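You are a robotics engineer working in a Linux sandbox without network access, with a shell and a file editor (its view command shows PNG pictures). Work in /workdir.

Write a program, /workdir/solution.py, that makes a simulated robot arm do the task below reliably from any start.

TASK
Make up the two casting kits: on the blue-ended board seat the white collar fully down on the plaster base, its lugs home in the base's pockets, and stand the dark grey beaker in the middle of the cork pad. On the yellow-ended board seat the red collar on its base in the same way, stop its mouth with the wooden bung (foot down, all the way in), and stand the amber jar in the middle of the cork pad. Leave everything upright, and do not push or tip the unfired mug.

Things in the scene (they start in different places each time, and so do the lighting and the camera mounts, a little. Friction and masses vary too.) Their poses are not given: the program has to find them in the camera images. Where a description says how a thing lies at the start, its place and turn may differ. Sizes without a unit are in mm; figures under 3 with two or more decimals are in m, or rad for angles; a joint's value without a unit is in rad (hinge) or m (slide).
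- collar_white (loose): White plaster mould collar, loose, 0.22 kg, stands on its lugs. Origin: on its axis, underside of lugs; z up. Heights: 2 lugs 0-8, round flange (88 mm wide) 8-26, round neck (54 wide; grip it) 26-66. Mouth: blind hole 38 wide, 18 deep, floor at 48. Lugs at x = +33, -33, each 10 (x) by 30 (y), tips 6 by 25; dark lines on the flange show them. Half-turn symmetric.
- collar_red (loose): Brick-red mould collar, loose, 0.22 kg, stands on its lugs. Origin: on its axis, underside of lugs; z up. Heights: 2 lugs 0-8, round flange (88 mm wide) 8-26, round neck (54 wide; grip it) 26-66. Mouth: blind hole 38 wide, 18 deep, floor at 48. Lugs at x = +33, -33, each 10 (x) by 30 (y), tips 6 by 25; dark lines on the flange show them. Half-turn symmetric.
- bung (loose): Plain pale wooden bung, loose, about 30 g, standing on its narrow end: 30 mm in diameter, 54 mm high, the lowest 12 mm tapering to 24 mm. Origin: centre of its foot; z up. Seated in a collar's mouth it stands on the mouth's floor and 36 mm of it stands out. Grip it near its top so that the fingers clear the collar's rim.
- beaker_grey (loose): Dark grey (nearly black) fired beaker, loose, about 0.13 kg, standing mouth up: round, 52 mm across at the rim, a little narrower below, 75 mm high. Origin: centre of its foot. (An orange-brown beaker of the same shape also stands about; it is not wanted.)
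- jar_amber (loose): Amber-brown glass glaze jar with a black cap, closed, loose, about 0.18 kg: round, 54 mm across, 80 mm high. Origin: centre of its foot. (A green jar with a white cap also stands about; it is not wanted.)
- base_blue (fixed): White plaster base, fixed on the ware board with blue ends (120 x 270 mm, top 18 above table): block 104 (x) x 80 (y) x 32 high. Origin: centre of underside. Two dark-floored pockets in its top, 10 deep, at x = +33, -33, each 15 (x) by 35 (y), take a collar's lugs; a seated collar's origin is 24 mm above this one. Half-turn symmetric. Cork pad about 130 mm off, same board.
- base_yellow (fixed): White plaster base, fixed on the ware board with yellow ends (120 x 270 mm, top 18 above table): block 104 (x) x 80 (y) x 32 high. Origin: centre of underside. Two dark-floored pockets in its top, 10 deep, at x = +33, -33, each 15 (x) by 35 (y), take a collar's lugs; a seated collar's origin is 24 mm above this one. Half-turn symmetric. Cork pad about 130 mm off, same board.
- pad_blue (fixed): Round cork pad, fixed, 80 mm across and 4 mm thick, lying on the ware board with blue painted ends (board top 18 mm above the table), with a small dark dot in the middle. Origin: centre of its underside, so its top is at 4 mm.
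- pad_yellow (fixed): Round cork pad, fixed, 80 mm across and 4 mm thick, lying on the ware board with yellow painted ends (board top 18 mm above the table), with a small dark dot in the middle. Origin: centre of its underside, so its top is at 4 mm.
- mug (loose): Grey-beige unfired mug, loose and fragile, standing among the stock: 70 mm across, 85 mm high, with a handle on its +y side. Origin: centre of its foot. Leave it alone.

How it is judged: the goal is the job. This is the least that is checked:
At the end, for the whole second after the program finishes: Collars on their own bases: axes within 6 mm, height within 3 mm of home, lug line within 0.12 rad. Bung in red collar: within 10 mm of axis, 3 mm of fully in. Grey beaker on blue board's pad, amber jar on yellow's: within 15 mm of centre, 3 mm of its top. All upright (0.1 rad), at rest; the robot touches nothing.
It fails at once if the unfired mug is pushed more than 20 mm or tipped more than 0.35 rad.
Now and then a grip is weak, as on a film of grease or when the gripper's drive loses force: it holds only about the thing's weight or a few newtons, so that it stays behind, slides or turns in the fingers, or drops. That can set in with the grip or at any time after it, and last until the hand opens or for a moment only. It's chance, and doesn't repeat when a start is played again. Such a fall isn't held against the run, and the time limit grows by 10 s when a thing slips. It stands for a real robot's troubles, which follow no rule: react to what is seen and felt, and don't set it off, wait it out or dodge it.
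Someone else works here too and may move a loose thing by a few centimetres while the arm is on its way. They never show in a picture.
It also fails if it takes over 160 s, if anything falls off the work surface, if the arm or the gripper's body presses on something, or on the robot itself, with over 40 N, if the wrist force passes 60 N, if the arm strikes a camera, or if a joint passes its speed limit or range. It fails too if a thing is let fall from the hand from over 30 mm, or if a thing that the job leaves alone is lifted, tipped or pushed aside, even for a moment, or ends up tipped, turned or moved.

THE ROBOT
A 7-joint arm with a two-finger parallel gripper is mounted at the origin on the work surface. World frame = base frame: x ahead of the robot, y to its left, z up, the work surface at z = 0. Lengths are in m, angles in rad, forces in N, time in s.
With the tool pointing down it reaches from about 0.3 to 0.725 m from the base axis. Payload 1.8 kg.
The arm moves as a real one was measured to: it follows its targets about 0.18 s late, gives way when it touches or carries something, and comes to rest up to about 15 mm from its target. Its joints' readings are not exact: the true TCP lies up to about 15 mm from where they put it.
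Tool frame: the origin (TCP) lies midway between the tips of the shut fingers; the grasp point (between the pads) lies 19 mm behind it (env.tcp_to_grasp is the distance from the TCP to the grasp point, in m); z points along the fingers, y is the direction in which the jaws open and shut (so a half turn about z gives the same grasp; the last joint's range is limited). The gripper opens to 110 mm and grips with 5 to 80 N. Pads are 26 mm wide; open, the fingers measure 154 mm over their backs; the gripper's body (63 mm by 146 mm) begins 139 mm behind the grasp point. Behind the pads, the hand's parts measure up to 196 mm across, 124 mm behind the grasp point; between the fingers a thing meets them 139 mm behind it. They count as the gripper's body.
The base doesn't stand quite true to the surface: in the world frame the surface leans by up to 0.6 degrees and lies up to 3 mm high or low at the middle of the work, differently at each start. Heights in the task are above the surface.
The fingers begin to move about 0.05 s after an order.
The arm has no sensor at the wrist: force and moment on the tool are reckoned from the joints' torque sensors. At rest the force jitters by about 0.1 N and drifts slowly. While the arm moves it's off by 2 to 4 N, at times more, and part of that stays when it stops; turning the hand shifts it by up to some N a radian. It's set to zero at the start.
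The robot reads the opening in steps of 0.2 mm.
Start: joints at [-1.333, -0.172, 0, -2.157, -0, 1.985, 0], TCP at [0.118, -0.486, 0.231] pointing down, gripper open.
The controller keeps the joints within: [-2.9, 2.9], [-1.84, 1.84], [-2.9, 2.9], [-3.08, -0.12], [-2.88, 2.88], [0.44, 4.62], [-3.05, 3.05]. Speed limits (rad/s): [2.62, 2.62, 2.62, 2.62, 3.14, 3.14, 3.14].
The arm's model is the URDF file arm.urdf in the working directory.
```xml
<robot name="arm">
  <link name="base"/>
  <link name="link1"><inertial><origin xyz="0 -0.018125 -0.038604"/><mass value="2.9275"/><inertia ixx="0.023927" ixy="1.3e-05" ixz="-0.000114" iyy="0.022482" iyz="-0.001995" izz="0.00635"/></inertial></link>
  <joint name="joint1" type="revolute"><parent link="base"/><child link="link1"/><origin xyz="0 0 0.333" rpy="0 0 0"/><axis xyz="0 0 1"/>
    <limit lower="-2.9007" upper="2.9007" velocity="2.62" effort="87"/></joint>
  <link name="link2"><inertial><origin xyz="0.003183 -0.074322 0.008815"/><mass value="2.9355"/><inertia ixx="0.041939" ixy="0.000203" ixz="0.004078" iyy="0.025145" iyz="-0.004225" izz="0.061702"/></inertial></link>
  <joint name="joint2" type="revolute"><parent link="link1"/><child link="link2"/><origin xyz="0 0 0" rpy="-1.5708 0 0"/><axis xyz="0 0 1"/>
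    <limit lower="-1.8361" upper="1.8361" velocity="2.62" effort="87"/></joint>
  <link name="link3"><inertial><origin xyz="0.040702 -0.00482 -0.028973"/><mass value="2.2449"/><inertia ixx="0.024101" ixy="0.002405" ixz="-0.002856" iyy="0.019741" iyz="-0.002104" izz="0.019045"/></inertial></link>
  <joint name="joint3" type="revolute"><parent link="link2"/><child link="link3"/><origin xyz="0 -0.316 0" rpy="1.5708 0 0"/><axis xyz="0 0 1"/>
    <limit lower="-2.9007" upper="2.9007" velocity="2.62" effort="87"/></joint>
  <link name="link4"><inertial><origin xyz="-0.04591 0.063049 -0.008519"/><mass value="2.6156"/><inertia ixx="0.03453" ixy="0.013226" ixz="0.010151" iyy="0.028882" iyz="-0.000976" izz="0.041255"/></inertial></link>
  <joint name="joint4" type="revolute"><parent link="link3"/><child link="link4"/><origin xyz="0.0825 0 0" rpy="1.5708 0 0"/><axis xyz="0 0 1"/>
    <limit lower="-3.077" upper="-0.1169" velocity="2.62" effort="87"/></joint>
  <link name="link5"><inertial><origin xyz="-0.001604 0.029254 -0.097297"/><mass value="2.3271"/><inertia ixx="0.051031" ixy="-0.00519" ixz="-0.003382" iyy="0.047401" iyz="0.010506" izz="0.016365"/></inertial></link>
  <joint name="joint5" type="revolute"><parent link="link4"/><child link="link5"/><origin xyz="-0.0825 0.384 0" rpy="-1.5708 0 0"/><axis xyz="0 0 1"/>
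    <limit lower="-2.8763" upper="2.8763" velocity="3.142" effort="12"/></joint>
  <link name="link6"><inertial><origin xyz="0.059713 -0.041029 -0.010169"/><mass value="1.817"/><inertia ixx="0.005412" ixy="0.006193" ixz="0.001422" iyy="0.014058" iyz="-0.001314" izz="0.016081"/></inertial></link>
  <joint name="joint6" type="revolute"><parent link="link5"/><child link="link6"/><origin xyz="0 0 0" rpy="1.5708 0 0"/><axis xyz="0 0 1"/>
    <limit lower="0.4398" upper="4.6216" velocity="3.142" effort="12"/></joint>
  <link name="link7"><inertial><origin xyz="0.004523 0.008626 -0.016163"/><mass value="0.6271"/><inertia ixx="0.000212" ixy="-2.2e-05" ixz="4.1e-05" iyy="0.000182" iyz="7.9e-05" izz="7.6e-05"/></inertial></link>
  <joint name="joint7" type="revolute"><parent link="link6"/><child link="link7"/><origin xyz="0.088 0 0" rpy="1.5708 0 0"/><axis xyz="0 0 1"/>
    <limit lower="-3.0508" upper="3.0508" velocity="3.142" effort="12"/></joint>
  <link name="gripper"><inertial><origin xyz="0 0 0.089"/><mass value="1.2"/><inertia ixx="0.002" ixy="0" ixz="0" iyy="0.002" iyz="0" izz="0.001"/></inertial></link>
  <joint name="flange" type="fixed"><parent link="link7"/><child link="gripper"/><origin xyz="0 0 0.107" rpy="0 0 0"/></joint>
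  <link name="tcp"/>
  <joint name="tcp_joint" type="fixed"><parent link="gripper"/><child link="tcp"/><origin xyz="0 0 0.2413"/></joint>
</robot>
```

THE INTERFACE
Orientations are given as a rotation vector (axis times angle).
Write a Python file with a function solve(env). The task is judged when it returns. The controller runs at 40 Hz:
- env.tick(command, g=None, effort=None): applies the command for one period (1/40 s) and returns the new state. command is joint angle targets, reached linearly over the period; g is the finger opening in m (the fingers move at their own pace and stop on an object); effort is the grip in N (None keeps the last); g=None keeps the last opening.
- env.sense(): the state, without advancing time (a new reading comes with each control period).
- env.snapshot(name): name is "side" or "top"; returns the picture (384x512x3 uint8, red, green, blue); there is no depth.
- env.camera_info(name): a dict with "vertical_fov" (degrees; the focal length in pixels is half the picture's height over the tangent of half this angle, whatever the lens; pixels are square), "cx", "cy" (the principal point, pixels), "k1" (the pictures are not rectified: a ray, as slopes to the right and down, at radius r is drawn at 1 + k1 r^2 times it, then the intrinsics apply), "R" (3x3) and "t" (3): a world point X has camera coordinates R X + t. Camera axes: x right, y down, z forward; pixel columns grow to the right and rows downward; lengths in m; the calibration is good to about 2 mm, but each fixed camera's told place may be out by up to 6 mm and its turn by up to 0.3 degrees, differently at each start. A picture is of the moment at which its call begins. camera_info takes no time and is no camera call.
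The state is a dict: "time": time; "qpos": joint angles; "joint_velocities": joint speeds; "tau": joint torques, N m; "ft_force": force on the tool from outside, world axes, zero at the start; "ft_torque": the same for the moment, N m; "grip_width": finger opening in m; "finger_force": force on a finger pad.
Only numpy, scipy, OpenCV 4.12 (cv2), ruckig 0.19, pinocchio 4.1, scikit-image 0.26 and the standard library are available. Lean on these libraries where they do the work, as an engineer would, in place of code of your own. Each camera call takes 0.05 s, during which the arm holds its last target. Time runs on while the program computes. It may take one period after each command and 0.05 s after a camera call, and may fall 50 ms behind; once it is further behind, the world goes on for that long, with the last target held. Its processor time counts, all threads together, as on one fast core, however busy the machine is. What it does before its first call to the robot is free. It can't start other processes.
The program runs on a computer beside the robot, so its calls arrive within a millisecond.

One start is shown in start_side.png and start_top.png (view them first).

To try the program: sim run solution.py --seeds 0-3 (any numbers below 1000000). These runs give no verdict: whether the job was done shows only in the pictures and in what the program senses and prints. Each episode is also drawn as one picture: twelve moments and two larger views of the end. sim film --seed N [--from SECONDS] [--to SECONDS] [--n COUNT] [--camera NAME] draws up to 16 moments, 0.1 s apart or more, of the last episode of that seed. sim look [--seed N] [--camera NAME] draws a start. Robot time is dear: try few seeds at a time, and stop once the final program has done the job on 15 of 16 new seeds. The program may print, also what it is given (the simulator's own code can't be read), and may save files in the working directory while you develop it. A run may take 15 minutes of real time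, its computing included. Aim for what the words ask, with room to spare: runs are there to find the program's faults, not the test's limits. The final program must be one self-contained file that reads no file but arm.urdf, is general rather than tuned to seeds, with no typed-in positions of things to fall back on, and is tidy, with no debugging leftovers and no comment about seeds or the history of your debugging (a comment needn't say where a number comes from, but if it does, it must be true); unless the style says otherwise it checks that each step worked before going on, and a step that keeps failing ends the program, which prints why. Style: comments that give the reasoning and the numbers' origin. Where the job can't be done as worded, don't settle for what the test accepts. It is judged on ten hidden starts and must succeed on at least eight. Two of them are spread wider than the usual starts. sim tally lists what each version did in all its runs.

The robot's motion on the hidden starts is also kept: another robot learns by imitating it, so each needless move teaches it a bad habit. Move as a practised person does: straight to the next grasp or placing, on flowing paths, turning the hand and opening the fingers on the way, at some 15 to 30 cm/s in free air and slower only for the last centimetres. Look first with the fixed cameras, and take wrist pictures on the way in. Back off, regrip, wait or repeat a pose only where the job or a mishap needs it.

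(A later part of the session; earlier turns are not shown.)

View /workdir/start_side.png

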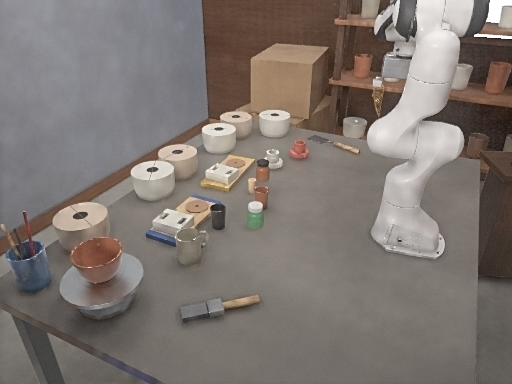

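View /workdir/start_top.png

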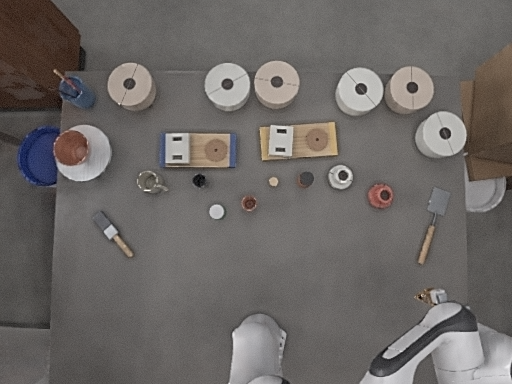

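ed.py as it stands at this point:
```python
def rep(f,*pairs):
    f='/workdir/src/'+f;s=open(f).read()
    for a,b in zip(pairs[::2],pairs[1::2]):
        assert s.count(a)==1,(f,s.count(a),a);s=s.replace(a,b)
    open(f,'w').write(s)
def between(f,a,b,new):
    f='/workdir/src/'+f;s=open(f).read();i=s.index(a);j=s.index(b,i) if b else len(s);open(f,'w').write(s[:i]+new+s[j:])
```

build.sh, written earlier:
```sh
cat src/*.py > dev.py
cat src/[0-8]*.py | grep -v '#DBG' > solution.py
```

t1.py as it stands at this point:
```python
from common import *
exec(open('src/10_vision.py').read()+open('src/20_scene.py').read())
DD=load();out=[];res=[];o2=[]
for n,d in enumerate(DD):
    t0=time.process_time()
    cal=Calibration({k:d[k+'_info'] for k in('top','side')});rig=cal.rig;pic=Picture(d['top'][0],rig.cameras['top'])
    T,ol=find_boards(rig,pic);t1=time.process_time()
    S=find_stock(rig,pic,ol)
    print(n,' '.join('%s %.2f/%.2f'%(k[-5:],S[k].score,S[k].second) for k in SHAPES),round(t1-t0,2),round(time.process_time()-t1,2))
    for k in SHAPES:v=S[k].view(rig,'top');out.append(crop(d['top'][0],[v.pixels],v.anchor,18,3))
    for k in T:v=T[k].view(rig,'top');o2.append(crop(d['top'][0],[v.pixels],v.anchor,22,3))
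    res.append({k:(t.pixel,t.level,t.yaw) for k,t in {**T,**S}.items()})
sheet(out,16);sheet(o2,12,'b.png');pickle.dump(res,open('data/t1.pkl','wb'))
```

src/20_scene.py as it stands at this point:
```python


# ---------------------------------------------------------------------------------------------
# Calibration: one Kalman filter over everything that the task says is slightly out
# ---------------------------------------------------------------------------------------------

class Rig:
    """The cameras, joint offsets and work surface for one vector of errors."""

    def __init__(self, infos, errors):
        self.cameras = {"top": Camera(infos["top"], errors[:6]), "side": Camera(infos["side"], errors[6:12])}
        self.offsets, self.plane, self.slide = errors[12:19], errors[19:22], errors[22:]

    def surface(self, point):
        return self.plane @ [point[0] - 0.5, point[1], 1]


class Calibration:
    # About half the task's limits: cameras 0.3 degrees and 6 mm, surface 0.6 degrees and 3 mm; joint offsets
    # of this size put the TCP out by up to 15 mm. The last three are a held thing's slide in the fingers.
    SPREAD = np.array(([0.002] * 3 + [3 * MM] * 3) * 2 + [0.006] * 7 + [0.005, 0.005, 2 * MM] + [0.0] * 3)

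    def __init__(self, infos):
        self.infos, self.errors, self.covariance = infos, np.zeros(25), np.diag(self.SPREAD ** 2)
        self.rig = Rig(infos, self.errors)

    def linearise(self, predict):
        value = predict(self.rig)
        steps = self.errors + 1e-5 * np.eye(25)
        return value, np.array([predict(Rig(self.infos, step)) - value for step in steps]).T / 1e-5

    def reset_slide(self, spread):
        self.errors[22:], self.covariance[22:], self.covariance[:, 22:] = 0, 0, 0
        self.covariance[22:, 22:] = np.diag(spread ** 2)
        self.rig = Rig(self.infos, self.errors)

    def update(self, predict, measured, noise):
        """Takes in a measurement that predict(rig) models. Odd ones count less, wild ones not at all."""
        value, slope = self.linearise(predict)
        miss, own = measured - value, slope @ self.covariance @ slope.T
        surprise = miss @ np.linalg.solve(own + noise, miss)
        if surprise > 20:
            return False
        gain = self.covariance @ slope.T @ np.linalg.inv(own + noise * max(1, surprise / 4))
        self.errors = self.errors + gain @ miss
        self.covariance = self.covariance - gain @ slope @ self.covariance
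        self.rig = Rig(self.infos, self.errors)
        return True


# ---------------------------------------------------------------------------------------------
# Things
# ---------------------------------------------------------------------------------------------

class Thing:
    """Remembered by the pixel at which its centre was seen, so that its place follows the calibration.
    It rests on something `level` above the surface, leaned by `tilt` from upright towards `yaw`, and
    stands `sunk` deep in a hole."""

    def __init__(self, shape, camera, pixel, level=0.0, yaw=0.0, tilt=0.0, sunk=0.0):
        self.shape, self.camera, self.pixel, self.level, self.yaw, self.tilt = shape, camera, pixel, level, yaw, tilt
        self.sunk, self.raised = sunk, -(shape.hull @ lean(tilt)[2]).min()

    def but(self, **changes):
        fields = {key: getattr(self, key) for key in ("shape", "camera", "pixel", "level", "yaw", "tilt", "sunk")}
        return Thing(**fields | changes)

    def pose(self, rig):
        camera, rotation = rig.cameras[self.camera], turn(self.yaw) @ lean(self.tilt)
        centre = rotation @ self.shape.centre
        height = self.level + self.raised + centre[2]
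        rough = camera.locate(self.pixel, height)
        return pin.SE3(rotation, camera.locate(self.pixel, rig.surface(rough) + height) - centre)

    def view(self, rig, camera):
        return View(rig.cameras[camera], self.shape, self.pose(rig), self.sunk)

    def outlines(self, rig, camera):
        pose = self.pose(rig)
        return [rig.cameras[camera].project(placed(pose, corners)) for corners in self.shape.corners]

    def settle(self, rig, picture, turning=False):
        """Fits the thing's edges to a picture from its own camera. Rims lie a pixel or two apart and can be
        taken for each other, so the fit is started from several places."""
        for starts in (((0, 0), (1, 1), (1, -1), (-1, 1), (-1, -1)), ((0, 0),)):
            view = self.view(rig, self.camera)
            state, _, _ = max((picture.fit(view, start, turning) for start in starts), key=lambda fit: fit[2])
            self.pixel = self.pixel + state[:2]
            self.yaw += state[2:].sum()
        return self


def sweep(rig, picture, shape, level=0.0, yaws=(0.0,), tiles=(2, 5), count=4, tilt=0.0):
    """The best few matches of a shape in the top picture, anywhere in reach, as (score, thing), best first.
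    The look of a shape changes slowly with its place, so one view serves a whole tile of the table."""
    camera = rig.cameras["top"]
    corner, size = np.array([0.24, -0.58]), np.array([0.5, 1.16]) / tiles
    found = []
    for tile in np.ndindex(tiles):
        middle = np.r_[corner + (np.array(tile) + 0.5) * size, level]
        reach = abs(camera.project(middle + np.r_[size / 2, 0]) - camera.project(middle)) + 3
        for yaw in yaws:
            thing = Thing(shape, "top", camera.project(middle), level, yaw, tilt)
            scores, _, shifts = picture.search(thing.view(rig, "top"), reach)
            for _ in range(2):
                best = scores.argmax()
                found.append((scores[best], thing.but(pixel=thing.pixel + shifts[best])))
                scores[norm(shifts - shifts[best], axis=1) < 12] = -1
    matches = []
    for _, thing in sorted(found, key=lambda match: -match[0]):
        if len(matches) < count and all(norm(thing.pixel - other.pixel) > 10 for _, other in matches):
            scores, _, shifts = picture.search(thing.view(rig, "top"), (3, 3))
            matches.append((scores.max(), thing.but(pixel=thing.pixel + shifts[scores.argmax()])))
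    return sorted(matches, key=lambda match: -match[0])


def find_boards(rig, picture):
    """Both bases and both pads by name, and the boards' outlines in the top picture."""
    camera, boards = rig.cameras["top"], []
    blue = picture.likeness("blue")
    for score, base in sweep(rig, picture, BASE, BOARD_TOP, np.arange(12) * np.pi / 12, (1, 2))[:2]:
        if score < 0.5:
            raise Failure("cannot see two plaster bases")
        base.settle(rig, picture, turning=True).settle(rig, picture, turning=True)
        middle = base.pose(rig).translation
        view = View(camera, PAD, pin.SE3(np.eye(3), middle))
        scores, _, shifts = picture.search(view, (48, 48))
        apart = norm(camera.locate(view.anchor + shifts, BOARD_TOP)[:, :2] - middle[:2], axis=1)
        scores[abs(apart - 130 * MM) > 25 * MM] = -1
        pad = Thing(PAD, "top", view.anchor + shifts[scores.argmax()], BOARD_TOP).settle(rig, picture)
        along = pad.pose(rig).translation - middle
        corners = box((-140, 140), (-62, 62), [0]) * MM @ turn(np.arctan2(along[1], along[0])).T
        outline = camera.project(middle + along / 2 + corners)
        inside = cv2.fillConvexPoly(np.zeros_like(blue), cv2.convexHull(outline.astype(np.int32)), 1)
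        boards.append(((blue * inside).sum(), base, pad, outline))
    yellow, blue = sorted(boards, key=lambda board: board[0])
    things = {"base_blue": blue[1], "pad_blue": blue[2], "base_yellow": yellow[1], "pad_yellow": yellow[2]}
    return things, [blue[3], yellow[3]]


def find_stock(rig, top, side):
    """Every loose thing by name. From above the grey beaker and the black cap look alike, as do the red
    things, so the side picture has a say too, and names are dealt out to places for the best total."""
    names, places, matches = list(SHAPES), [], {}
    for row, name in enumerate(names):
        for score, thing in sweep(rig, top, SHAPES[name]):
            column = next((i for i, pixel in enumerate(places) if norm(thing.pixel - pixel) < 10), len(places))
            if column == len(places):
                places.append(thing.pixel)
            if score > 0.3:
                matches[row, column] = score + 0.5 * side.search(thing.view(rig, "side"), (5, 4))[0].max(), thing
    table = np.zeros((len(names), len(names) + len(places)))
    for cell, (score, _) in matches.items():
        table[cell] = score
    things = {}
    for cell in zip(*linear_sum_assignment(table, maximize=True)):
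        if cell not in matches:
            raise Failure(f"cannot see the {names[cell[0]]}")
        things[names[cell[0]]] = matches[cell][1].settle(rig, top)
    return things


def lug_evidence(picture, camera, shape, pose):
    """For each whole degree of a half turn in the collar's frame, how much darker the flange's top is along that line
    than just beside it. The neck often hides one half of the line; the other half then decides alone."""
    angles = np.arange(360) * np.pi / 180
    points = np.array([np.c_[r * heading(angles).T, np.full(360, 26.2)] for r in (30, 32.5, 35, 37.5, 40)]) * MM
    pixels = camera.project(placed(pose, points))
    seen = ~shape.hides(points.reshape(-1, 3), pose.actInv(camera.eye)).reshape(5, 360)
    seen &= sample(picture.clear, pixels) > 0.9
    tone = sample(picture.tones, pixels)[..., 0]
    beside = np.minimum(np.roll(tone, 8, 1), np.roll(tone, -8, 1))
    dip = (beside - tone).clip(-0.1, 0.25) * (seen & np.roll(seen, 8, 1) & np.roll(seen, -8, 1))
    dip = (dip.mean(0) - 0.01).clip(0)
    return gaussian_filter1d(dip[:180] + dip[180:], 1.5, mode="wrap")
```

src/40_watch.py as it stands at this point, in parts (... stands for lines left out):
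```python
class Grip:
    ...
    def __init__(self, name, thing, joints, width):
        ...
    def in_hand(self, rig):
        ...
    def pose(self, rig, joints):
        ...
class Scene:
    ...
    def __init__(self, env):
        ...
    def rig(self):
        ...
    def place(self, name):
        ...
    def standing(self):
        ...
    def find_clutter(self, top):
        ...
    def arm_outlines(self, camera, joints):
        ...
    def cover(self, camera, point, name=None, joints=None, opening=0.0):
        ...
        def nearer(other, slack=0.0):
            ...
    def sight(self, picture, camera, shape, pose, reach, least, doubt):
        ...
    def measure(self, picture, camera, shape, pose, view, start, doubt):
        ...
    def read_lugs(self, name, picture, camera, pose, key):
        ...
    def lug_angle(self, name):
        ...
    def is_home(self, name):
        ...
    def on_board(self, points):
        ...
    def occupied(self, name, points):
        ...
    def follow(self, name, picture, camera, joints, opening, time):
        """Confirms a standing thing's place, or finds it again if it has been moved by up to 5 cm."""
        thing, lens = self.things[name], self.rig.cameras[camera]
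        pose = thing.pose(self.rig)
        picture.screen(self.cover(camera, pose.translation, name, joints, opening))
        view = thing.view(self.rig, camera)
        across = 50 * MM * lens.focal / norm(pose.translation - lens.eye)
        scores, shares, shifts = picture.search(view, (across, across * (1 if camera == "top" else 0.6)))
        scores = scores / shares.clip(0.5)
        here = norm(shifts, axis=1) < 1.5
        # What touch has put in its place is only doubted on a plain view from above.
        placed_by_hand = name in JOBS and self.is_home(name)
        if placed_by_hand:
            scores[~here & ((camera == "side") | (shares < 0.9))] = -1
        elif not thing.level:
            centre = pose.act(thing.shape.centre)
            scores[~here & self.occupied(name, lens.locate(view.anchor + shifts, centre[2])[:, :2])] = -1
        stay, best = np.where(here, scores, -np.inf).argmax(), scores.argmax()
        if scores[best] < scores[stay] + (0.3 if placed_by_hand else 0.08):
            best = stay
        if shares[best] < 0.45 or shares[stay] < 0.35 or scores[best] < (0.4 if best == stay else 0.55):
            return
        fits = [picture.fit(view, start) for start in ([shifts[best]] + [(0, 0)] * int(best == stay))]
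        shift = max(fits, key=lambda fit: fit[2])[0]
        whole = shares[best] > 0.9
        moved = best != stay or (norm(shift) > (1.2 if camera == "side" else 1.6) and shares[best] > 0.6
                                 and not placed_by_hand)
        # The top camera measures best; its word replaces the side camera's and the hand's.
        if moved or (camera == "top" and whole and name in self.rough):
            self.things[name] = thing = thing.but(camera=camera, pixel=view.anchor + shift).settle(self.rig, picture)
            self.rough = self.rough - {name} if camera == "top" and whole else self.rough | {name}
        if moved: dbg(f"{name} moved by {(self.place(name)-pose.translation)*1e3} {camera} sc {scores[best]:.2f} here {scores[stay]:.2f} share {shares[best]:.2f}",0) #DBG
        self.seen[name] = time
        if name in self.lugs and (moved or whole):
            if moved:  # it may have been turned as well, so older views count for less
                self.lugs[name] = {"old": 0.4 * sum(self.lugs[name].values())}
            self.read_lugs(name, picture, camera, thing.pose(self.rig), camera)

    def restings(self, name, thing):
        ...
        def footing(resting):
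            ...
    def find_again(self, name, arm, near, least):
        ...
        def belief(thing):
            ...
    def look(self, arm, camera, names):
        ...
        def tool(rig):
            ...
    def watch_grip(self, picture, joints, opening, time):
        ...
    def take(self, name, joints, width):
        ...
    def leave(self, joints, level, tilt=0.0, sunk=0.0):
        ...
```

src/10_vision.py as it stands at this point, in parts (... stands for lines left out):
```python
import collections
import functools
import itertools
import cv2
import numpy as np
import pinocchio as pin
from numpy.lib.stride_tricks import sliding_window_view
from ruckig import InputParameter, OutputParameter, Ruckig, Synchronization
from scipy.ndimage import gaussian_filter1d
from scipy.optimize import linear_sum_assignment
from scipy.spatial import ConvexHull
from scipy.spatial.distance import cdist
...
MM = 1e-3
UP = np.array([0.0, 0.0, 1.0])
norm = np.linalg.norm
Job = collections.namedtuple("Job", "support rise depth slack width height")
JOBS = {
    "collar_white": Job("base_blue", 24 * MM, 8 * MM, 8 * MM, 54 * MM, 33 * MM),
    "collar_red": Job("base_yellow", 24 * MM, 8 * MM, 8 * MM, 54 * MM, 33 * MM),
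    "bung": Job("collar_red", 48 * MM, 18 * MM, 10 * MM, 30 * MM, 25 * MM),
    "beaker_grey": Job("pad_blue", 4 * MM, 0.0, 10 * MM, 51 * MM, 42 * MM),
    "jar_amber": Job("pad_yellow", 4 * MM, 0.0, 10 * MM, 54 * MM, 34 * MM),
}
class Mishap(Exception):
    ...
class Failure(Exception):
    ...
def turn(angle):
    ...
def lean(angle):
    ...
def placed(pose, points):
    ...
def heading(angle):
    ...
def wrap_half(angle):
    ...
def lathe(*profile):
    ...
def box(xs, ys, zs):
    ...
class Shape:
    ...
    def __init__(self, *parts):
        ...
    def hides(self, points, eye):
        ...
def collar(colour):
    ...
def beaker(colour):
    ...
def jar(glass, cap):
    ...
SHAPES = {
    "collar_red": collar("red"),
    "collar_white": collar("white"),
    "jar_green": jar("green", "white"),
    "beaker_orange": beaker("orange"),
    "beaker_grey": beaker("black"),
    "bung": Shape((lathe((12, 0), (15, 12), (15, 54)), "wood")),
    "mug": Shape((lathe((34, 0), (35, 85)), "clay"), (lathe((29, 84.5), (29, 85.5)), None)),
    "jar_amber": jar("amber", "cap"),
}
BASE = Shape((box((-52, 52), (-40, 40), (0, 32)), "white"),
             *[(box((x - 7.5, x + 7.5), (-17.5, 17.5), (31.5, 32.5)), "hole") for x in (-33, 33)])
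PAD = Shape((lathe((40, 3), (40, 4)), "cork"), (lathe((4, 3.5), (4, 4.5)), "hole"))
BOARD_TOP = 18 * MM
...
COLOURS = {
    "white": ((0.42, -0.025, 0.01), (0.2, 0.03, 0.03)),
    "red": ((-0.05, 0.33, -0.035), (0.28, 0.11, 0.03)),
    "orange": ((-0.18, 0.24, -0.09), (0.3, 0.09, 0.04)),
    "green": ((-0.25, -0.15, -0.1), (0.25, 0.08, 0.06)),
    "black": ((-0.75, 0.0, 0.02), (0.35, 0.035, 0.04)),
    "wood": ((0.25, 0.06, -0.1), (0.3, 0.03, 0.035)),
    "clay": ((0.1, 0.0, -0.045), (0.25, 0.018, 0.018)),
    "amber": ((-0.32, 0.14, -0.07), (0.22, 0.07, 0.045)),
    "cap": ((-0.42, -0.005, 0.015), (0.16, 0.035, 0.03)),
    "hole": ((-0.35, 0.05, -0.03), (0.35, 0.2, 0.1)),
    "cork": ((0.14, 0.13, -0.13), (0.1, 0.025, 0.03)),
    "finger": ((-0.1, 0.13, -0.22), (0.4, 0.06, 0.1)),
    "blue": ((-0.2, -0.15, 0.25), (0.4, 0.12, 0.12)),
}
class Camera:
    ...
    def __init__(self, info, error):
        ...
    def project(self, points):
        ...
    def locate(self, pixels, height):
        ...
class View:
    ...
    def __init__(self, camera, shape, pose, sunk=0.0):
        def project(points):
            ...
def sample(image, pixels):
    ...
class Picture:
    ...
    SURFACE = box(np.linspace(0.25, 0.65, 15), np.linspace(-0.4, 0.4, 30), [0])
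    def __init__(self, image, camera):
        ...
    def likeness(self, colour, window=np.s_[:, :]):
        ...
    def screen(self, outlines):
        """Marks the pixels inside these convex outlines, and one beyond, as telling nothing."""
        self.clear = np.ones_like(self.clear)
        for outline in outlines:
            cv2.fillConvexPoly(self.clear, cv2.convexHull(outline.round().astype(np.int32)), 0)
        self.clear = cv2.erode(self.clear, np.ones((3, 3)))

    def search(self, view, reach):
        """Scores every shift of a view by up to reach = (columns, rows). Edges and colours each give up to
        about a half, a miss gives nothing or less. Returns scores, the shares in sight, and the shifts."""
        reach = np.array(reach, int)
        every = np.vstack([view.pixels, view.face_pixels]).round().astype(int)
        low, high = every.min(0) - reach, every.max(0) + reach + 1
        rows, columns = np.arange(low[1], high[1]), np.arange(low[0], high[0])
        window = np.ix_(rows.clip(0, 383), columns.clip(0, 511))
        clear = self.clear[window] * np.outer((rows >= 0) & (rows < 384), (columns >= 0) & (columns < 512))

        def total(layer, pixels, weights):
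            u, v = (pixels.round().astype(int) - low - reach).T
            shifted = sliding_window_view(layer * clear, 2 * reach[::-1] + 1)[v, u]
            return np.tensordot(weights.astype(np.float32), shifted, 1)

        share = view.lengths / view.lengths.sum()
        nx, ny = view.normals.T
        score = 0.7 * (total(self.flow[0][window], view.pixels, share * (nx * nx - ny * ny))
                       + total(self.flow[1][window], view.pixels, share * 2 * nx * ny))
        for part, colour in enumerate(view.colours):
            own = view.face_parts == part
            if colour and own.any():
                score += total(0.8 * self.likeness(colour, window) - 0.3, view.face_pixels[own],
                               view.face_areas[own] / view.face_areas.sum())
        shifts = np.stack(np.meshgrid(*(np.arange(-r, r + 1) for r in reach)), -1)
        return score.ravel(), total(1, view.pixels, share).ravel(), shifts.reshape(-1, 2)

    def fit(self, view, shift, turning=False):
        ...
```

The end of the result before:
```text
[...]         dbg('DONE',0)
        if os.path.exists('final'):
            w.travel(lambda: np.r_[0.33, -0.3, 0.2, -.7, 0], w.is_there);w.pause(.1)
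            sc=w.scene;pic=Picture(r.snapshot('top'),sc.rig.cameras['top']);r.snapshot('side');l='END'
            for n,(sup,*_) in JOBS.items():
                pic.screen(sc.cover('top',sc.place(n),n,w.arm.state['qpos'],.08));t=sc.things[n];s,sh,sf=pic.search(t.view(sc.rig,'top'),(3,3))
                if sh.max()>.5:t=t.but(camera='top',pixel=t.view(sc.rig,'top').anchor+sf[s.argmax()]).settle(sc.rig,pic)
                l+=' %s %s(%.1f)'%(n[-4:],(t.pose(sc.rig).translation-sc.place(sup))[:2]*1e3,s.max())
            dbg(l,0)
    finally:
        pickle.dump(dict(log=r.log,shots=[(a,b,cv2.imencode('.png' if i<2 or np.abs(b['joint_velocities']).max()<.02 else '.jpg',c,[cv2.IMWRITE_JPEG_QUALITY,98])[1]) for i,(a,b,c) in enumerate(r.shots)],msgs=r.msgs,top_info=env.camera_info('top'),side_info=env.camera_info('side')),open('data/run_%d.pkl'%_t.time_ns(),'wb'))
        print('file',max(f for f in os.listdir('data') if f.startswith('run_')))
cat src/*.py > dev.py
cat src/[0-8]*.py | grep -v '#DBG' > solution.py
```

```bash
cd /workdir && sed -n 275,328p src/50_job.py; cat rp.py common.py ev.py; ls -t data/run_* | head -8; sim tally | tail -20
```

```text
        def stopped():
            """A light touch will do at home. Short of it, it may be the force reading's wander or a taper
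            rubbing, so it takes a firmer push that also holds the hand back."""
            push, lag = arm.force[2] - free, arm.pose().translation[2] - arm.path[2]
            return (push > 4 and gap() < 1.5 * MM) or (push > (10 if depth else 6) and lag > 5 * MM) or gap() < -beyond

        self.wait(stopped, 2.5)
        dbg(f"touch gap {gap()*1e3:.1f} err {(arm.pose().translation-home[:3])*1e3} f {arm.force} free {free:.1f} slide {self.scene.rig.slide*1e3} off {self.scene.rig.offsets*1e3}") #DBG
        if depth and gap() > 0.6 * depth:
            self.feel_for_hole(home, gap, free)
        if arm.state["grip_width"] < self.scene.grip.width - 8 * MM:
            raise Mishap(f"the {self.scene.grip.name} slipped out of the fingers")
        return gap()

    def feel_for_hole(self, home, gap, free):
        """The thing has landed beside its hole: slides it round a spiral, pressing lightly and rocking the
        yaw, until it drops in. The turns are 4 mm apart, less than the holes' play."""
        arm, landed, angle = self.arm, gap(), 0.0
        arm.stop_here()
        pressing = arm.path[2] - 3 * MM
        # If it will not follow sideways it is in the hole already.
        while (angle < 5.5 * np.pi and gap() > max(landed - 4 * MM, 3 * MM)
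               and norm((arm.pose().translation - arm.path[:3])[:2]) < 7 * MM):
            radius = 4 * MM * angle / (2 * np.pi)
            angle += PERIOD * 0.02 / max(radius, 3 * MM)
            pressing -= PERIOD * 0.003 * (free + 5 - arm.force[2]).clip(-5, 5)
            rock = 0.012 * angle * np.sin(2.7 * angle) * (self.scene.grip.name in self.scene.lugs)
            arm.target = np.r_[home[:2] + radius * heading(angle), pressing, home[3] + rock, 0]
            arm.step()
        dbg(f"spiral {angle:.1f} gap {gap()*1e3:.1f} landed {landed*1e3:.1f} at {(arm.pose().translation-home[:3])*1e3} f {arm.force}",0) #DBG
        arm.stop_here()
        arm.target[2] = home[2] - 10 * MM
        self.pause(0.1)
        self.wait(lambda: arm.force[2] > free + 9 or gap() < -6 * MM, 1.0)

    def let_go(self, level, tilt=0.0, sunk=0.0):
        arm, scene = self.arm, self.scene
        arm.stop_here()
        arm.opening = min(scene.grip.width + 27 * MM, 0.11)
        scene.leave(arm.state["qpos"], level, tilt, sunk)
        if not self.wait(lambda: arm.state["grip_width"] > arm.opening - 8 * MM, 1.5):
            raise Failure("the fingers do not open")

    def refuge(self, name, destination):
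        """Where to set down a thing that the grip is failing on, as (place, level): back where it came from
        or on bare table, whichever is nearer. None if its destination is as near."""
        arm, scene = self.arm, self.scene
        stop = arm.path[:3] + 0.2 * arm.speed[:3]
        choices = [(scene.place(name), scene.things[name].level), (destination, None)]
        choices += [(spot, 0.0) for spot in self.free_spots(stop, name, 25 * MM)[:1]]
        # A head start for the two places known to take the thing, and most for the one that ends the job.
        distances = [norm((place - stop)[:2]) - start for (place, _), start in zip(choices, (20 * MM, 50 * MM, 0))]
        place, level = choices[np.argmin(distances)]
        dbg(f"weak {arm.state['finger_force']:.1f} refuge {place*1e3} {level} from {arm.path[:3]*1e3}",0) #DBG
from common import *
import sys
exec(open('dev.py').read())
def replay(fn):
    d=pickle.load(open(fn,'rb'))
    d['shots']=[(a,b,c if c.ndim==3 else cv2.imdecode(c,1)) for a,b,c in d['shots']]
    class Env:
        def snapshot(s,n):return d['shots'][n=='side'][2]
        def camera_info(s,n):return d[n+'_info']
    return d,Scene(Env())
def shot(d,t,cam):return min([s for s in d['shots'] if s[0]==cam],key=lambda s:abs(s[1]['time']-t))
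import pickle,glob,cv2,numpy as np,time
np.set_printoptions(precision=2,suppress=True,linewidth=170)
def load(pat='data/cap_* data/ex2_*'): return [pickle.load(open(f,'rb')) for p in pat.split() for f in sorted(glob.glob(p))]
def crop(img,views,c,r=20,k=6,col=(0,255,0)):
    u,v=np.round(c).astype(int);P=cv2.copyMakeBorder(img,100,100,100,100,0)
    a=cv2.resize(P[v+100-r:v+100+r,u+100-r:u+100+r],None,fx=k,fy=k,interpolation=cv2.INTER_CUBIC)
    for px in views:
        for p in px:cv2.circle(a,tuple(np.round((p-[u-r,v-r]+.5)*k-.5).astype(int)),1,col,-1)
    return a
def sheet(L,n,fn='a.png'):
    L=L+[L[0]*0]*(-len(L)%n);cv2.imwrite(fn,np.vstack([np.hstack(L[i:i+n]) for i in range(0,len(L),n)])[...,::-1])
from rp import *
from scipy.optimize import least_squares
out=[]
for f in sorted(glob.glob('data/run_*'))[-int(sys.argv[1]):]:
    d,sc=replay(f);rig=sc.rig;S={c:[s for s in d['shots'] if s[0]==c][-1] for c in('top','side')};P={c:Picture(S[c][2],rig.cameras[c]) for c in S};l=f[-10:-4]
    for n,j in JOBS.items():
        lv=sc.things[j.support].level+j.rise;sh=SHAPES[n]
        sc.things[n]=Thing(sh,'top',rig.cameras['top'].project(sc.place(j.support)+j.rise*UP+sh.centre),lv,sc.things[j.support].yaw,0,j.depth)
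    for n,j in JOBS.items():
        t=sc.things[n];M={}
        for c in S:
            P[c].screen(sc.cover(c,sc.place(n),n,S[c][1]['qpos'],.08) if not(c=='top' and n=='collar_red') else sc.arm_outlines(c,S[c][1]['qpos'])+[rig.cameras[c].project(sc.place('bung')+lathe((19,18),(17,56))*MM)])
            v=t.view(rig,c);s,shr,sf=P[c].search(v,(3,3));M[c]=v.anchor+max([P[c].fit(v,x) for x in(sf[s.argmax()],(0,0))],key=lambda x:x[2])[0]
        c0=t.pose(rig).act(t.shape.centre);x=least_squares(lambda x:np.concatenate([rig.cameras[c].project(c0+x*MM)-M[c] for c in S]),np.zeros(3)).x
        l+=' %s %s'%(n[-4:],x.round(1))
        if 'collar' in n:
            P['top'].screen([]);e=lug_evidence(P['top'],rig.cameras['top'],t.shape,pin.SE3(turn(t.yaw),sc.place(n)+[x[0]*MM,x[1]*MM,0]));l+='%+.2f(%.2f)'%(wrap_half(np.radians(e.argmax())),e.max())
    print(l)
    for m in d['msgs']:
        if 'touch' in m and float(m.split()[3])>3:print('    ',[x for x in d['msgs'] if 'close' in x and float(x.split()[0])<float(m.split()[0])][-1][:25],m[:130])
    out.append(crop(S['side'][2],[],rig.cameras['side'].project((sc.place('collar_red')+sc.place('collar_white'))/2),60,4))
sheet(out,4)
data/run_1799223108712109629.pkl
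data/run_1799223097051493403.pkl
data/run_1799223067050664812.pkl
data/run_1799223063086648704.pkl
data/run_1799223014510269500.pkl
data/run_1799223009365828411.pkl
data/run_1799222975542143409.pkl
data/run_1799222942597404418.pkl
version 1, cap.py: 28 runs, on seeds 0-27; peak wrist force 0 N, highest fall 0 mm, largest shift of a thing to be left alone 0 mm
version 2, ex1.py: 1 runs, on seeds 2; peak wrist force 17 N, highest fall 0 mm, largest shift of a thing to be left alone 0 mm
version 3, ex2.py: 4 runs, on seeds 30-33; peak wrist force 2 N, highest fall 0 mm, largest shift of a thing to be left alone 0 mm
version 4, dev.py: 1 runs, on seeds 40; peak wrist force 15 N, highest fall 0 mm, largest shift of a thing to be left alone 0 mm
version 5, dev.py: 4 runs, on seeds 41-44; peak wrist force 13 N, highest fall 0 mm, largest shift of a thing to be left alone 0 mm
version 6, dev.py: 8 runs, on seeds 45-52; peak wrist force 34 N, highest fall 46 mm, largest shift of a thing to be left alone 0 mm
version 7, dev.py: 8 runs, on seeds 48,51-57; peak wrist force 13 N, highest fall 1 mm, largest shift of a thing to be left alone 0 mm
version 8, dev.py: 4 runs, on seeds 60-63; peak wrist force 26 N, highest fall 96 mm, largest shift of a thing to be left alone 0 mm
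version 9, dev.py: 4 runs, on seeds 60,64-66; peak wrist force 69 N, highest fall 94 mm, largest shift of a thing to be left alone 25 mm
version 10, dev.py: 8 runs, on seeds 66-73; peak wrist force 13 N, highest fall 0 mm, largest shift of a thing to be left alone 0 mm
version 11, dev.py: 8 runs, on seeds 74-81; peak wrist force 12 N, highest fall 0 mm, largest shift of a thing to be left alone 0 mm
The program as it stands hasn't run.
```

```bash
cd /workdir && cat > t12.py <<'E'
from rp import *
for f in sorted(glob.glob('data/run_*'))[-16:]:
    d=pickle.load(open(f,'rb'))
    print(f[-10:-4]); [print('   ',m[:150]) for m in d['msgs'] if 'moved' in m]
E
python3 t12.py
```

```text
752715
    2.73 collar_white moved by [23.4  3.   0.1] top sc 0.99 here 0.41 share 1.00
340409
    1.79 collar_white moved by [  9.5 -14.4  -0.1] top sc 0.96 here 0.59 share 1.00
329874
    1.94 collar_white moved by [ 8.7 22.9  0.1] side sc 0.87 here 0.50 share 1.00
588807
970885
    10.81 collar_white moved by [ 21.7 -13.8   0.2] side sc 0.58 here 0.30 share 1.00
    16.63 beaker_orange moved by [-3.4 -6.3  0. ] top sc 0.77 here 0.62 share 0.51
083850
    6.84 collar_white moved by [18.9 12.7 -0. ] side sc 0.67 here 0.08 share 0.55
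159315
    5.92 collar_white moved by [-33.    3.   -0.1] side sc 0.88 here 0.23 share 1.00
717959
404418
    2.24 collar_white moved by [ 29.6 -15.3  -0.1] side sc 0.80 here 0.27 share 1.00
143409
    7.51 collar_white moved by [16.1 12.2  0. ] top sc 0.88 here 0.52 share 1.00
828411
    13.32 beaker_grey moved by [ -4.2 -39.3   0.2] top sc 0.73 here 0.64 share 0.59
    14.39 beaker_grey moved by [ 3.5 39.7 -0.2] top sc 0.68 here 0.50 share 1.00
269500
    5.42 beaker_grey moved by [-15.9 -40.7   0.4] top sc 0.74 here 0.63 share 0.64
    11.55 beaker_grey moved by [17.  41.1 -0.4] side sc 0.94 here 0.09 share 1.00
648704
    2.00 collar_white moved by [ 12.6 -22.9   0.2] side sc 0.80 here 0.57 share 1.00
664812
    3.81 collar_white moved by [-13.5 -11.5  -0.1] top sc 0.96 here 0.63 share 0.89
493403
    0.83 collar_red moved by [ 5.  21.  -0.1] top sc 0.83 here 0.53 share 1.00
109629
    2.93 collar_white moved by [-0.9 25.9  0.1] top sc 1.02 here 0.32 share 0.68
```

```bash
cd /workdir && cat > t13.py <<'E'
from rp import *
L=[]
for key,n,t in (('493403','collar_red',.83),('828411','beaker_grey',13.32),('269500','beaker_grey',5.42)):
    f=glob.glob('data/run_*%s.pkl'%key)[0];d,sc=replay(f);rig=sc.rig;th=sc.things[n]
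    print(key,sc.place(n)*1e3,[m for m in d['msgs'] if 'plan' in m][:2])
    for im,cam in ((d['shots'][0][2],'top'),(d['shots'][1][2],'side'),(shot(d,t-.15,'top')[2],'top')):
        v=th.view(rig,cam);L.append(crop(im,[v.pixels[::2]],v.anchor,30,6))
sheet(L,3)
E
python3 t13.py
```

View /workdir/a.png

```text
493403 [434.  209.9  -1. ] ['0.00 plan jar_amber [ 353.9 -330.1    1.3] yaw -1.15 open 0.094', '5.66 plan collar_red [442.3 231.4  -1.8] yaw -0.42 open 0.070']
828411 [461.1 479.7  -2.7] ['0.00 plan collar_white [ 449.  -243.8    1.5] yaw -1.15 open 0.070', '6.74 plan jar_amber [410.4 145.3  -1.8] yaw -1.26 open 0.091']
269500 [465.7 394.1  -2.8] ['0.00 plan jar_amber [ 402.2 -134.3    0.9] yaw -0.42 open 0.070', '6.40 plan collar_red [473.6  89.4   0.4] yaw -0.26 open 0.072']
```

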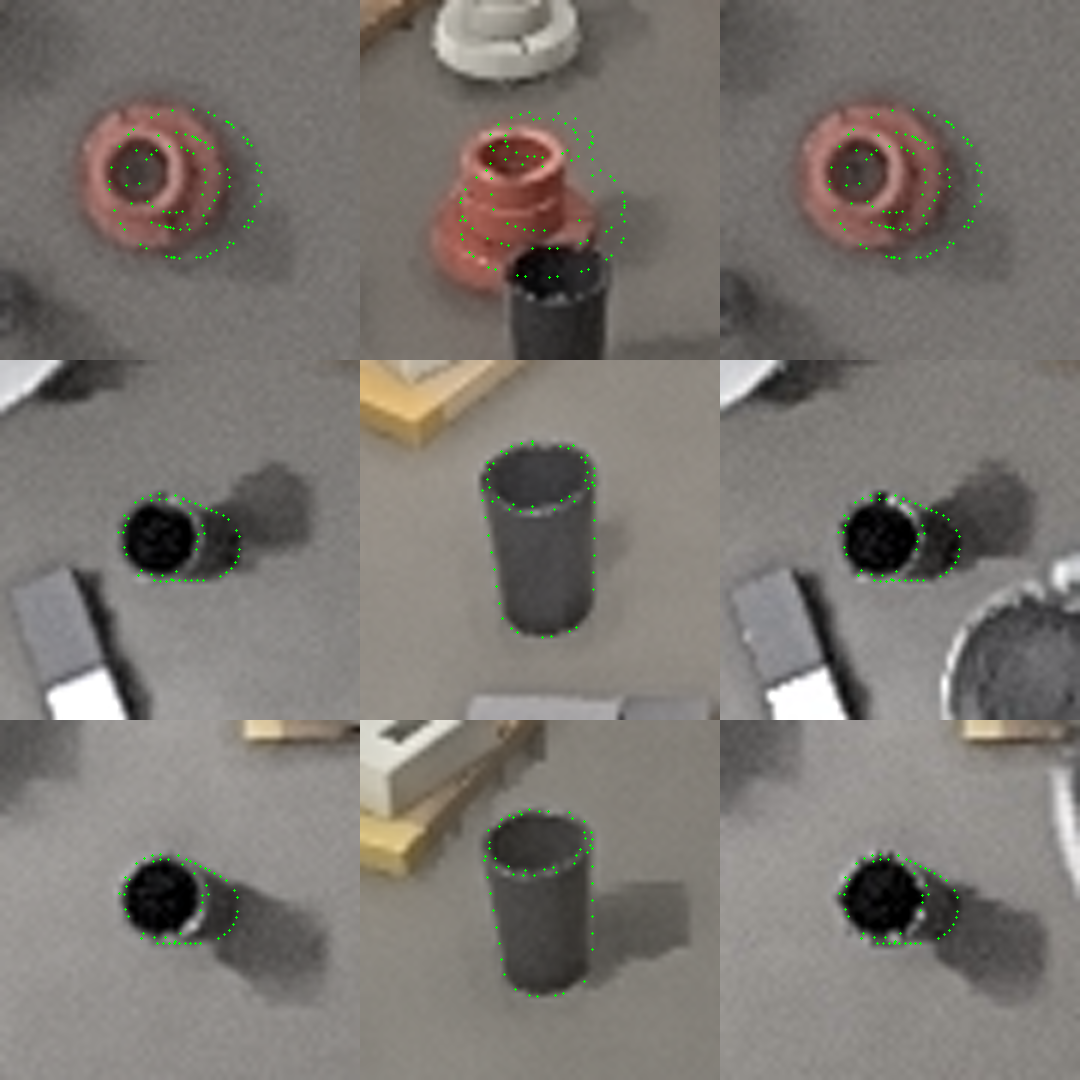

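```bash
cd /workdir && cat > t14.py <<'E'
from rp import *
f=glob.glob('data/run_*493403.pkl')[0];d,sc=replay(f);rig=sc.rig
top=Picture(d['shots'][0][2],rig.cameras['top']);top.screen(sc.boards)
for s,t in sweep(rig,top,SHAPES['collar_red']):print(s,t.pixel)
for key,t in (('828411',13.32),('269500',5.42)):
    f=glob.glob('data/run_*%s.pkl'%key)[0];d,sc=replay(f);rig=sc.rig;n='beaker_grey';s=shot(d,t-.15,'top');p=Picture(s[2],rig.cameras['top'])
    p.screen(sc.cover('top',sc.place(n),n,s[1]['qpos'],.08));v=sc.things[n].view(rig,'top');S,sh,sf=p.search(v,(14,14));S2=S/sh.clip(.5)
    i=S2.argmax();h=np.where(norm(sf,axis=1)<1.5,S2,-9).argmax();print(S[i],sh[i],sf[i],'here',S[h],sh[h])
E
python3 t14.py
```

```text
0.8117918 [194.4 202.9]
0.45737916 [246.4 172.1]
0.27798623 [308.2 187.4]
0.22397083 [203.4 205.9]
0.4338011 0.6453041 [12  1] here 0.65005404 1.0
0.4404993 0.5105656 [13  4] here 0.62744313 0.99999994
```

```bash
cd /workdir && cat > e.py <<'E'
from ed import *
rep('src/20_scene.py','''            if score > 0.3:
''','''            if score > 0.3 and (row, column) not in matches:  # the best match at a place comes first
''')
rep('src/40_watch.py','''        stay, best = np.where(here, scores, -np.inf).argmax(), scores.argmax()
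        if scores[best] < scores[stay] + (0.3 if placed_by_hand else 0.08):
            best = stay
''','''        stay = np.where(here, scores, -np.inf).argmax()
        # A move has to be plainly the better match, the more so if less of it is in sight: half of a
        # dark thing is easily matched by its own shadow.
        merit = scores - (0.3 if placed_by_hand else 0.08) - 0.6 * (shares[stay] - shares).clip(0)
        best = merit.argmax() if merit.max() > scores[stay] else stay
''')
E
python3 e.py; sh build.sh; cat > t15.py <<'E'
from rp import *
# initial detection check on every stored start: both cameras' scores at the found places
worst=[]
def chk(tag,sc,top,side):
    rig=sc.rig;T=Picture(top,rig.cameras['top']);S=Picture(side,rig.cameras['side'])
    for n,t in sc.things.items():
        s,sh,sf=T.search(t.view(rig,'top'),(8,8));h=s[norm(sf,axis=1)<1.5].max()
        worst.append((h,s.max()-h,tag,n))
for f in sorted(glob.glob('data/run_*')):
    try:d,sc=replay(f)
    except Exception as e:print(f,repr(e));continue
    chk(f[-10:-4],sc,d['shots'][0][2],d['shots'][1][2])
print(len(worst)//12)
for w in sorted(worst)[:8]:print(w)
for w in sorted(worst,key=lambda w:-w[1])[:8]:print(w)
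E
python3 t15.py
```

```text
43
(np.float32(0.43995625), np.float32(0.0), '493403', 'mug')
(np.float32(0.46147084), np.float32(0.0), '404418', 'beaker_orange')
(np.float32(0.4756642), np.float32(0.0), '549615', 'mug')
(np.float32(0.48474035), np.float32(0.024435371), '138088', 'beaker_orange')
(np.float32(0.48742697), np.float32(0.0), '191310', 'mug')
(np.float32(0.4981038), np.float32(0.0), '814676', 'beaker_orange')
(np.float32(0.50368726), np.float32(0.0), '951132', 'mug')
(np.float32(0.52174383), np.float32(0.0), '709054', 'beaker_orange')
(np.float32(0.52859735), np.float32(0.29676038), '493403', 'collar_red')
(np.float32(0.6561341), np.float32(0.07505667), '655881', 'pad_yellow')
(np.float32(0.65140706), np.float32(0.05364138), '583795', 'pad_blue')
(np.float32(0.59754014), np.float32(0.05290687), '714203', 'pad_blue')
(np.float32(0.59754014), np.float32(0.05290687), '709054', 'pad_blue')
(np.float32(0.5366633), np.float32(0.029103577), '944560', 'beaker_orange')
(np.float32(0.63136375), np.float32(0.02838111), '951105', 'beaker_grey')
(np.float32(0.48474035), np.float32(0.024435371), '138088', 'beaker_orange')
Traceback (most recent call last):
  File "/workdir/e.py", line 2, in <module>
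    rep('src/20_scene.py','''            if score > 0.3:
    ~~~^^^^^^^^^^^^^^^^^^^^^^^^^^^^^^^^^^^^^^^^^^^^^^^^^
  File "/workdir/ed.py", line 2, in rep
    f='/workdir/src/'+f;s=open(f).read()
                          ~~~~^^^
FileNotFoundError: [Errno 2] No such file or directory: '/workdir/src/src/20_scene.py'
```

```bash
cd /workdir && sed -i "s#'src/#'#" e.py && python3 e.py; sh build.sh; python3 t15.py; cat > t16.py <<'E'
from rp import *
L=[]
for key,n in (('655881','pad_yellow'),('583795','pad_blue'),('714203','pad_blue'),('138088','beaker_orange')):
    f=glob.glob('data/run_*%s.pkl'%key)[0];d,sc=replay(f);rig=sc.rig;th=sc.things[n]
    v=th.view(rig,'top');L.append(crop(d['shots'][0][2],[v.pixels[::2]],v.anchor,24,7))
    v=th.view(rig,'side');L.append(crop(d['shots'][1][2],[v.pixels[::2]],v.anchor,24,7))
sheet(L,4)
E
python3 t16.py
```

View /workdir/a.png

```text
43
(np.float32(0.44777167), np.float32(0.0), '493403', 'mug')
(np.float32(0.46147084), np.float32(0.0), '404418', 'beaker_orange')
(np.float32(0.4756642), np.float32(0.0), '549615', 'mug')
(np.float32(0.48474035), np.float32(0.024435371), '138088', 'beaker_orange')
(np.float32(0.48742697), np.float32(0.0), '191310', 'mug')
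(np.float32(0.4981038), np.float32(0.0), '814676', 'beaker_orange')
(np.float32(0.50368726), np.float32(0.0), '951132', 'mug')
(np.float32(0.52174383), np.float32(0.0), '709054', 'beaker_orange')
(np.float32(0.6561341), np.float32(0.07505667), '655881', 'pad_yellow')
(np.float32(0.65140706), np.float32(0.05364138), '583795', 'pad_blue')
(np.float32(0.59754014), np.float32(0.05290687), '714203', 'pad_blue')
(np.float32(0.59754014), np.float32(0.05290687), '709054', 'pad_blue')
(np.float32(0.5366633), np.float32(0.029103577), '944560', 'beaker_orange')
(np.float32(0.63136375), np.float32(0.02838111), '951105', 'beaker_grey')
(np.float32(0.48474035), np.float32(0.024435371), '138088', 'beaker_orange')
(np.float32(0.6363534), np.float32(0.017569244), '109629', 'beaker_orange')
```

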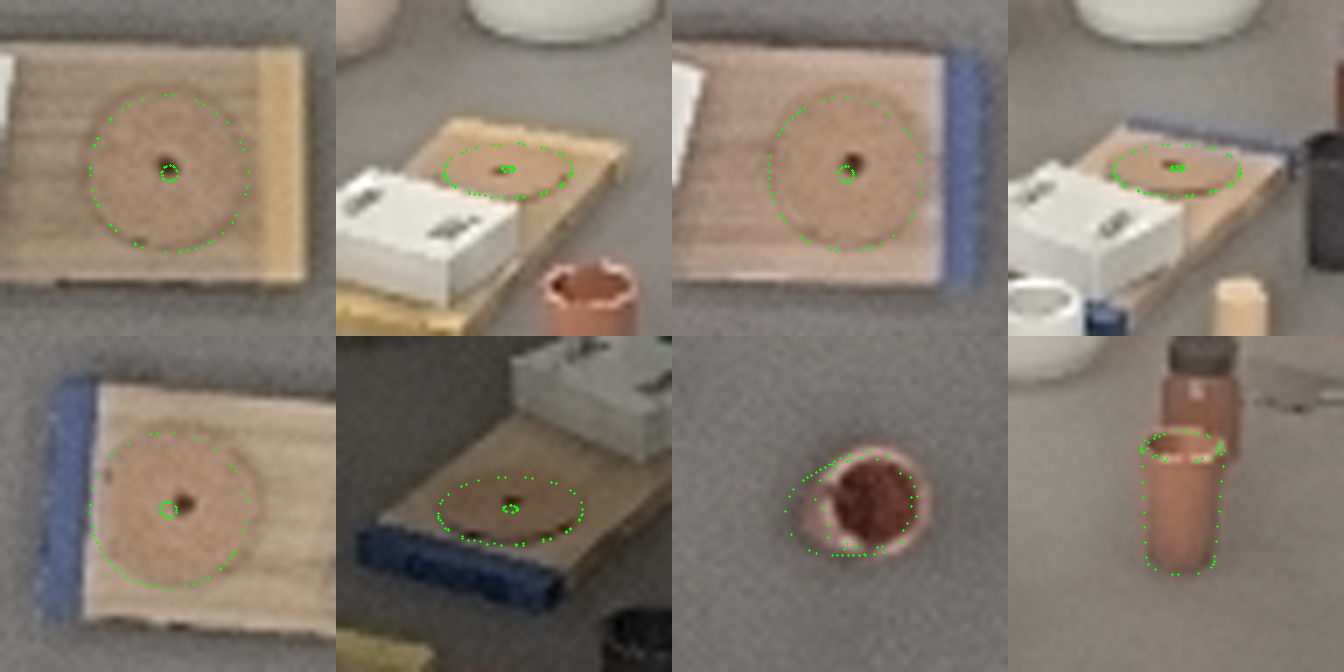

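```bash
cd /workdir && cat > e.py <<'E'
from ed import *
rep('20_scene.py','''        pad = Thing(PAD, "top", view.anchor + shifts[scores.argmax()], BOARD_TOP).settle(rig, picture)
''','''        # Cork on wood makes a faint rim; the dark dot fixes the middle better.
        pad = Thing(PAD, "top", picture.dark_spot(view.anchor + shifts[scores.argmax()]), BOARD_TOP)
''')
rep('10_vision.py','''    def search(self, view, reach):''','''    def dark_spot(self, near):
        """The centre of the darkest spot within five pixels."""
        pixels = near + np.stack(np.meshgrid(*[np.arange(-5, 5.1, 0.5)] * 2), -1)
        tone = sample(self.tones, pixels)[..., 0]
        depth = ((np.median(tone) + tone.min()) / 2 - tone).clip(0)
        return np.tensordot(depth, pixels, 2) / depth.sum()

    def search(self, view, reach):''')
E
python3 e.py; sh build.sh; cat > t16.py <<'E'
from rp import *
L=[];D=[]
for f in sorted(glob.glob('data/run_*')):
  d,sc=replay(f);rig=sc.rig
  for n in('pad_blue','pad_yellow'):
    th=sc.things[n]
    v=th.view(rig,'top');L.append(crop(d['shots'][0][2],[v.pixels[::2]],v.anchor,15,4));D.append(norm(sc.place(n)-sc.place(n.replace('pad','base')))*1e3)
sheet(L,11);print(np.array(D))
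E
python3 t16.py
```

View /workdir/a.png

```text
[130.4 131.4 130.  126.6 129.  127.4 130.5 131.2 135.6 131.2 130.2 125.6 130.3 134.9 133.2 133.8 130.6 127.6 135.3 132.9 132.6 129.  130.2 128.  129.5 130.6 130.2 128.
 131.1 133.9 132.6 129.  131.3 130.5 126.2 127.2 126.1 128.7 129.9 130.6 132.3 126.3 134.9 130.  132.  129.5 130.5 128.7 129.8 126.6 133.7 126.9 126.6 130.4 135.7 130.9
 133.7 126.9 131.1 133.7 125.2 130.8 128.1 134.2 133.1 132.8 130.2 129.4 129.6 132.6 125.8 128.8 128.1 126.9 130.3 128.7 128.4 133.  128.  134.5 131.  130.1 134.4 130.2
 131.  132.8]
```

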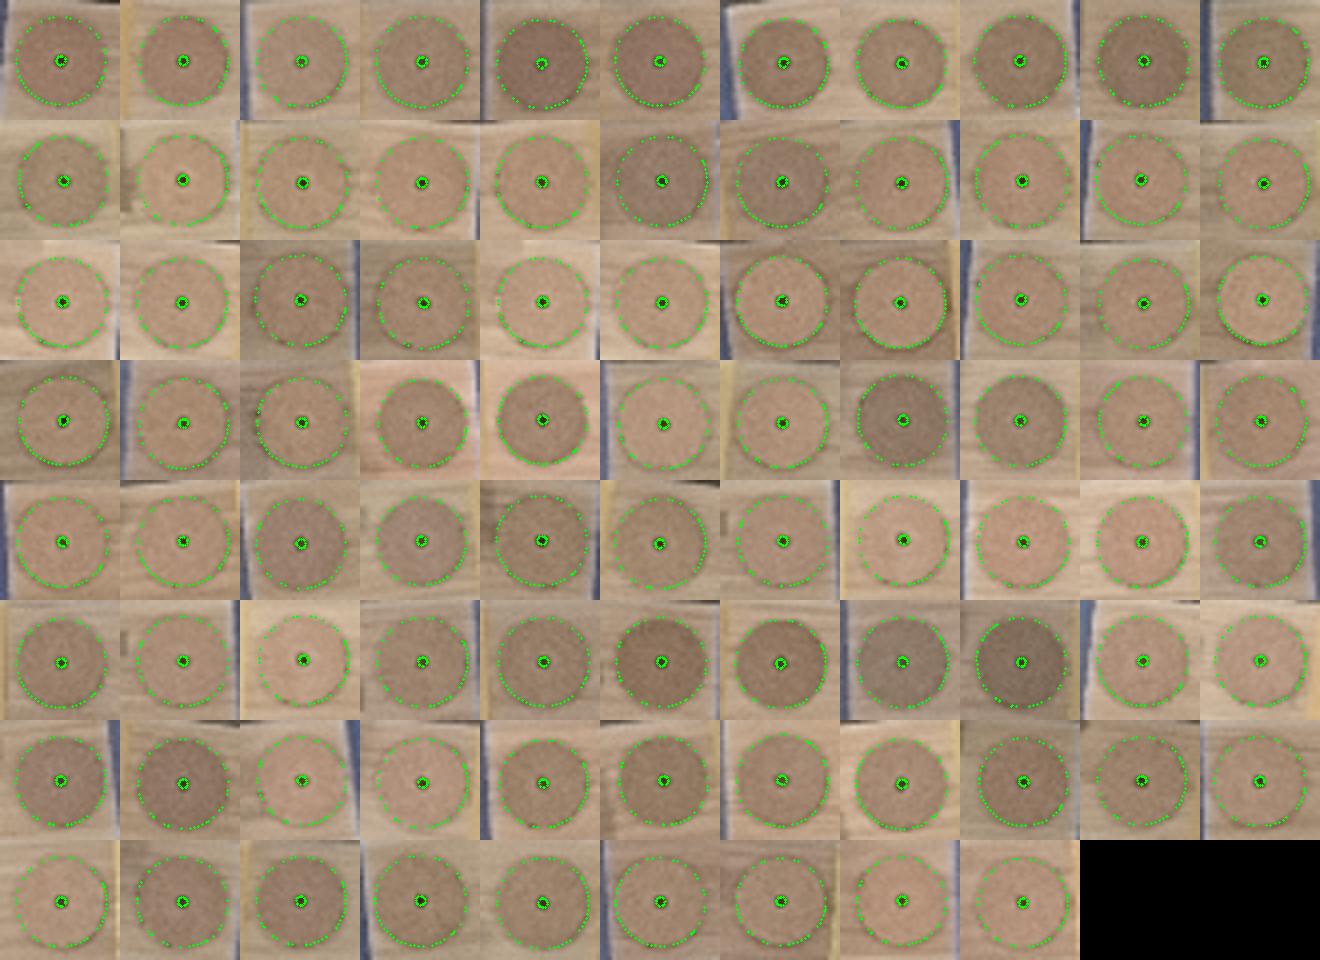

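```bash
cd /workdir && cat > t17.py <<'E'
from rp import *
P={}
for f in sorted(glob.glob('data/run_*')):
  d,sc=replay(f)
  for n in sc.things:P.setdefault(n,[]).append(sc.place(n)[:2])
for n,p in P.items():p=np.array(p);print(n,p.min(0)*1e3,p.max(0)*1e3,norm(p,axis=1).min().round(3),norm(p,axis=1).max().round(3))
print(sc.rig.cameras['top'].locate(np.array([[0,192.],[511,192],[256,0],[256,383]]),.05)*1e3)
print(sc.rig.cameras['side'].locate(np.array([[0,383.],[511,383],[0,100],[511,100]]),.05)*1e3)
E
python3 t17.py; awk 'length>120{print FILENAME": "FNR": "length}' solution.py; python3 -m pyflakes solution.py 2>&1 | head; head -20 solution.py | cut -c1-100
```

```text
base_blue [ 511.1 -341.3] [689.2 341.3] 0.559 0.719
pad_blue [ 508.6 -358.5] [695.4 323.2] 0.56 0.721
base_yellow [ 525.9 -339.2] [704.5 335.4] 0.555 0.722
pad_yellow [ 518.2 -351.1] [699.6 274.3] 0.532 0.72
collar_red [ 339.1 -505.4] [650.3 480.9] 0.421 0.712
collar_white [ 352.6 -430.2] [563.7 424.6] 0.423 0.678
jar_green [ 349.6 -449.6] [616.4 427. ] 0.369 0.747
beaker_orange [ 322.  -442.4] [600.3 446.7] 0.343 0.742
beaker_grey [ 367.9 -375.8] [583.3 480.6] 0.435 0.707
bung [ 339.7 -518.2] [550.4 415.3] 0.421 0.701
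mug [ 322.1 -528. ] [691.8 453.9] 0.396 0.782
jar_amber [ 327.6 -494. ] [571.3 469.6] 0.42 0.71
[[ 450.5  964.1   50. ]
 [ 483.3 -875.7   50. ]
 [1176.7   43.6   50. ]
 [-185.3   16.9   50. ]]
[[  628.4   925.2    50. ]
 [ -294.6   500.1    50. ]
 [ 2373.5  -342.9    50. ]
 [ -415.8 -1556.7    50. ]]
solution.py: 912: 127
solution.py: 1379: 125
solution.py: 1414: 127
import collections
import functools
import itertools

import cv2
import numpy as np
import pinocchio as pin
from numpy.lib.stride_tricks import sliding_window_view
from ruckig import InputParameter, OutputParameter, Ruckig, Synchronization
from scipy.ndimage import gaussian_filter1d
from scipy.optimize import linear_sum_assignment
from scipy.spatial import ConvexHull
from scipy.spatial.distance import cdist

cv2.setNumThreads(1)
MM = 1e-3
UP = np.array([0.0, 0.0, 1.0])
norm = np.linalg.norm
```

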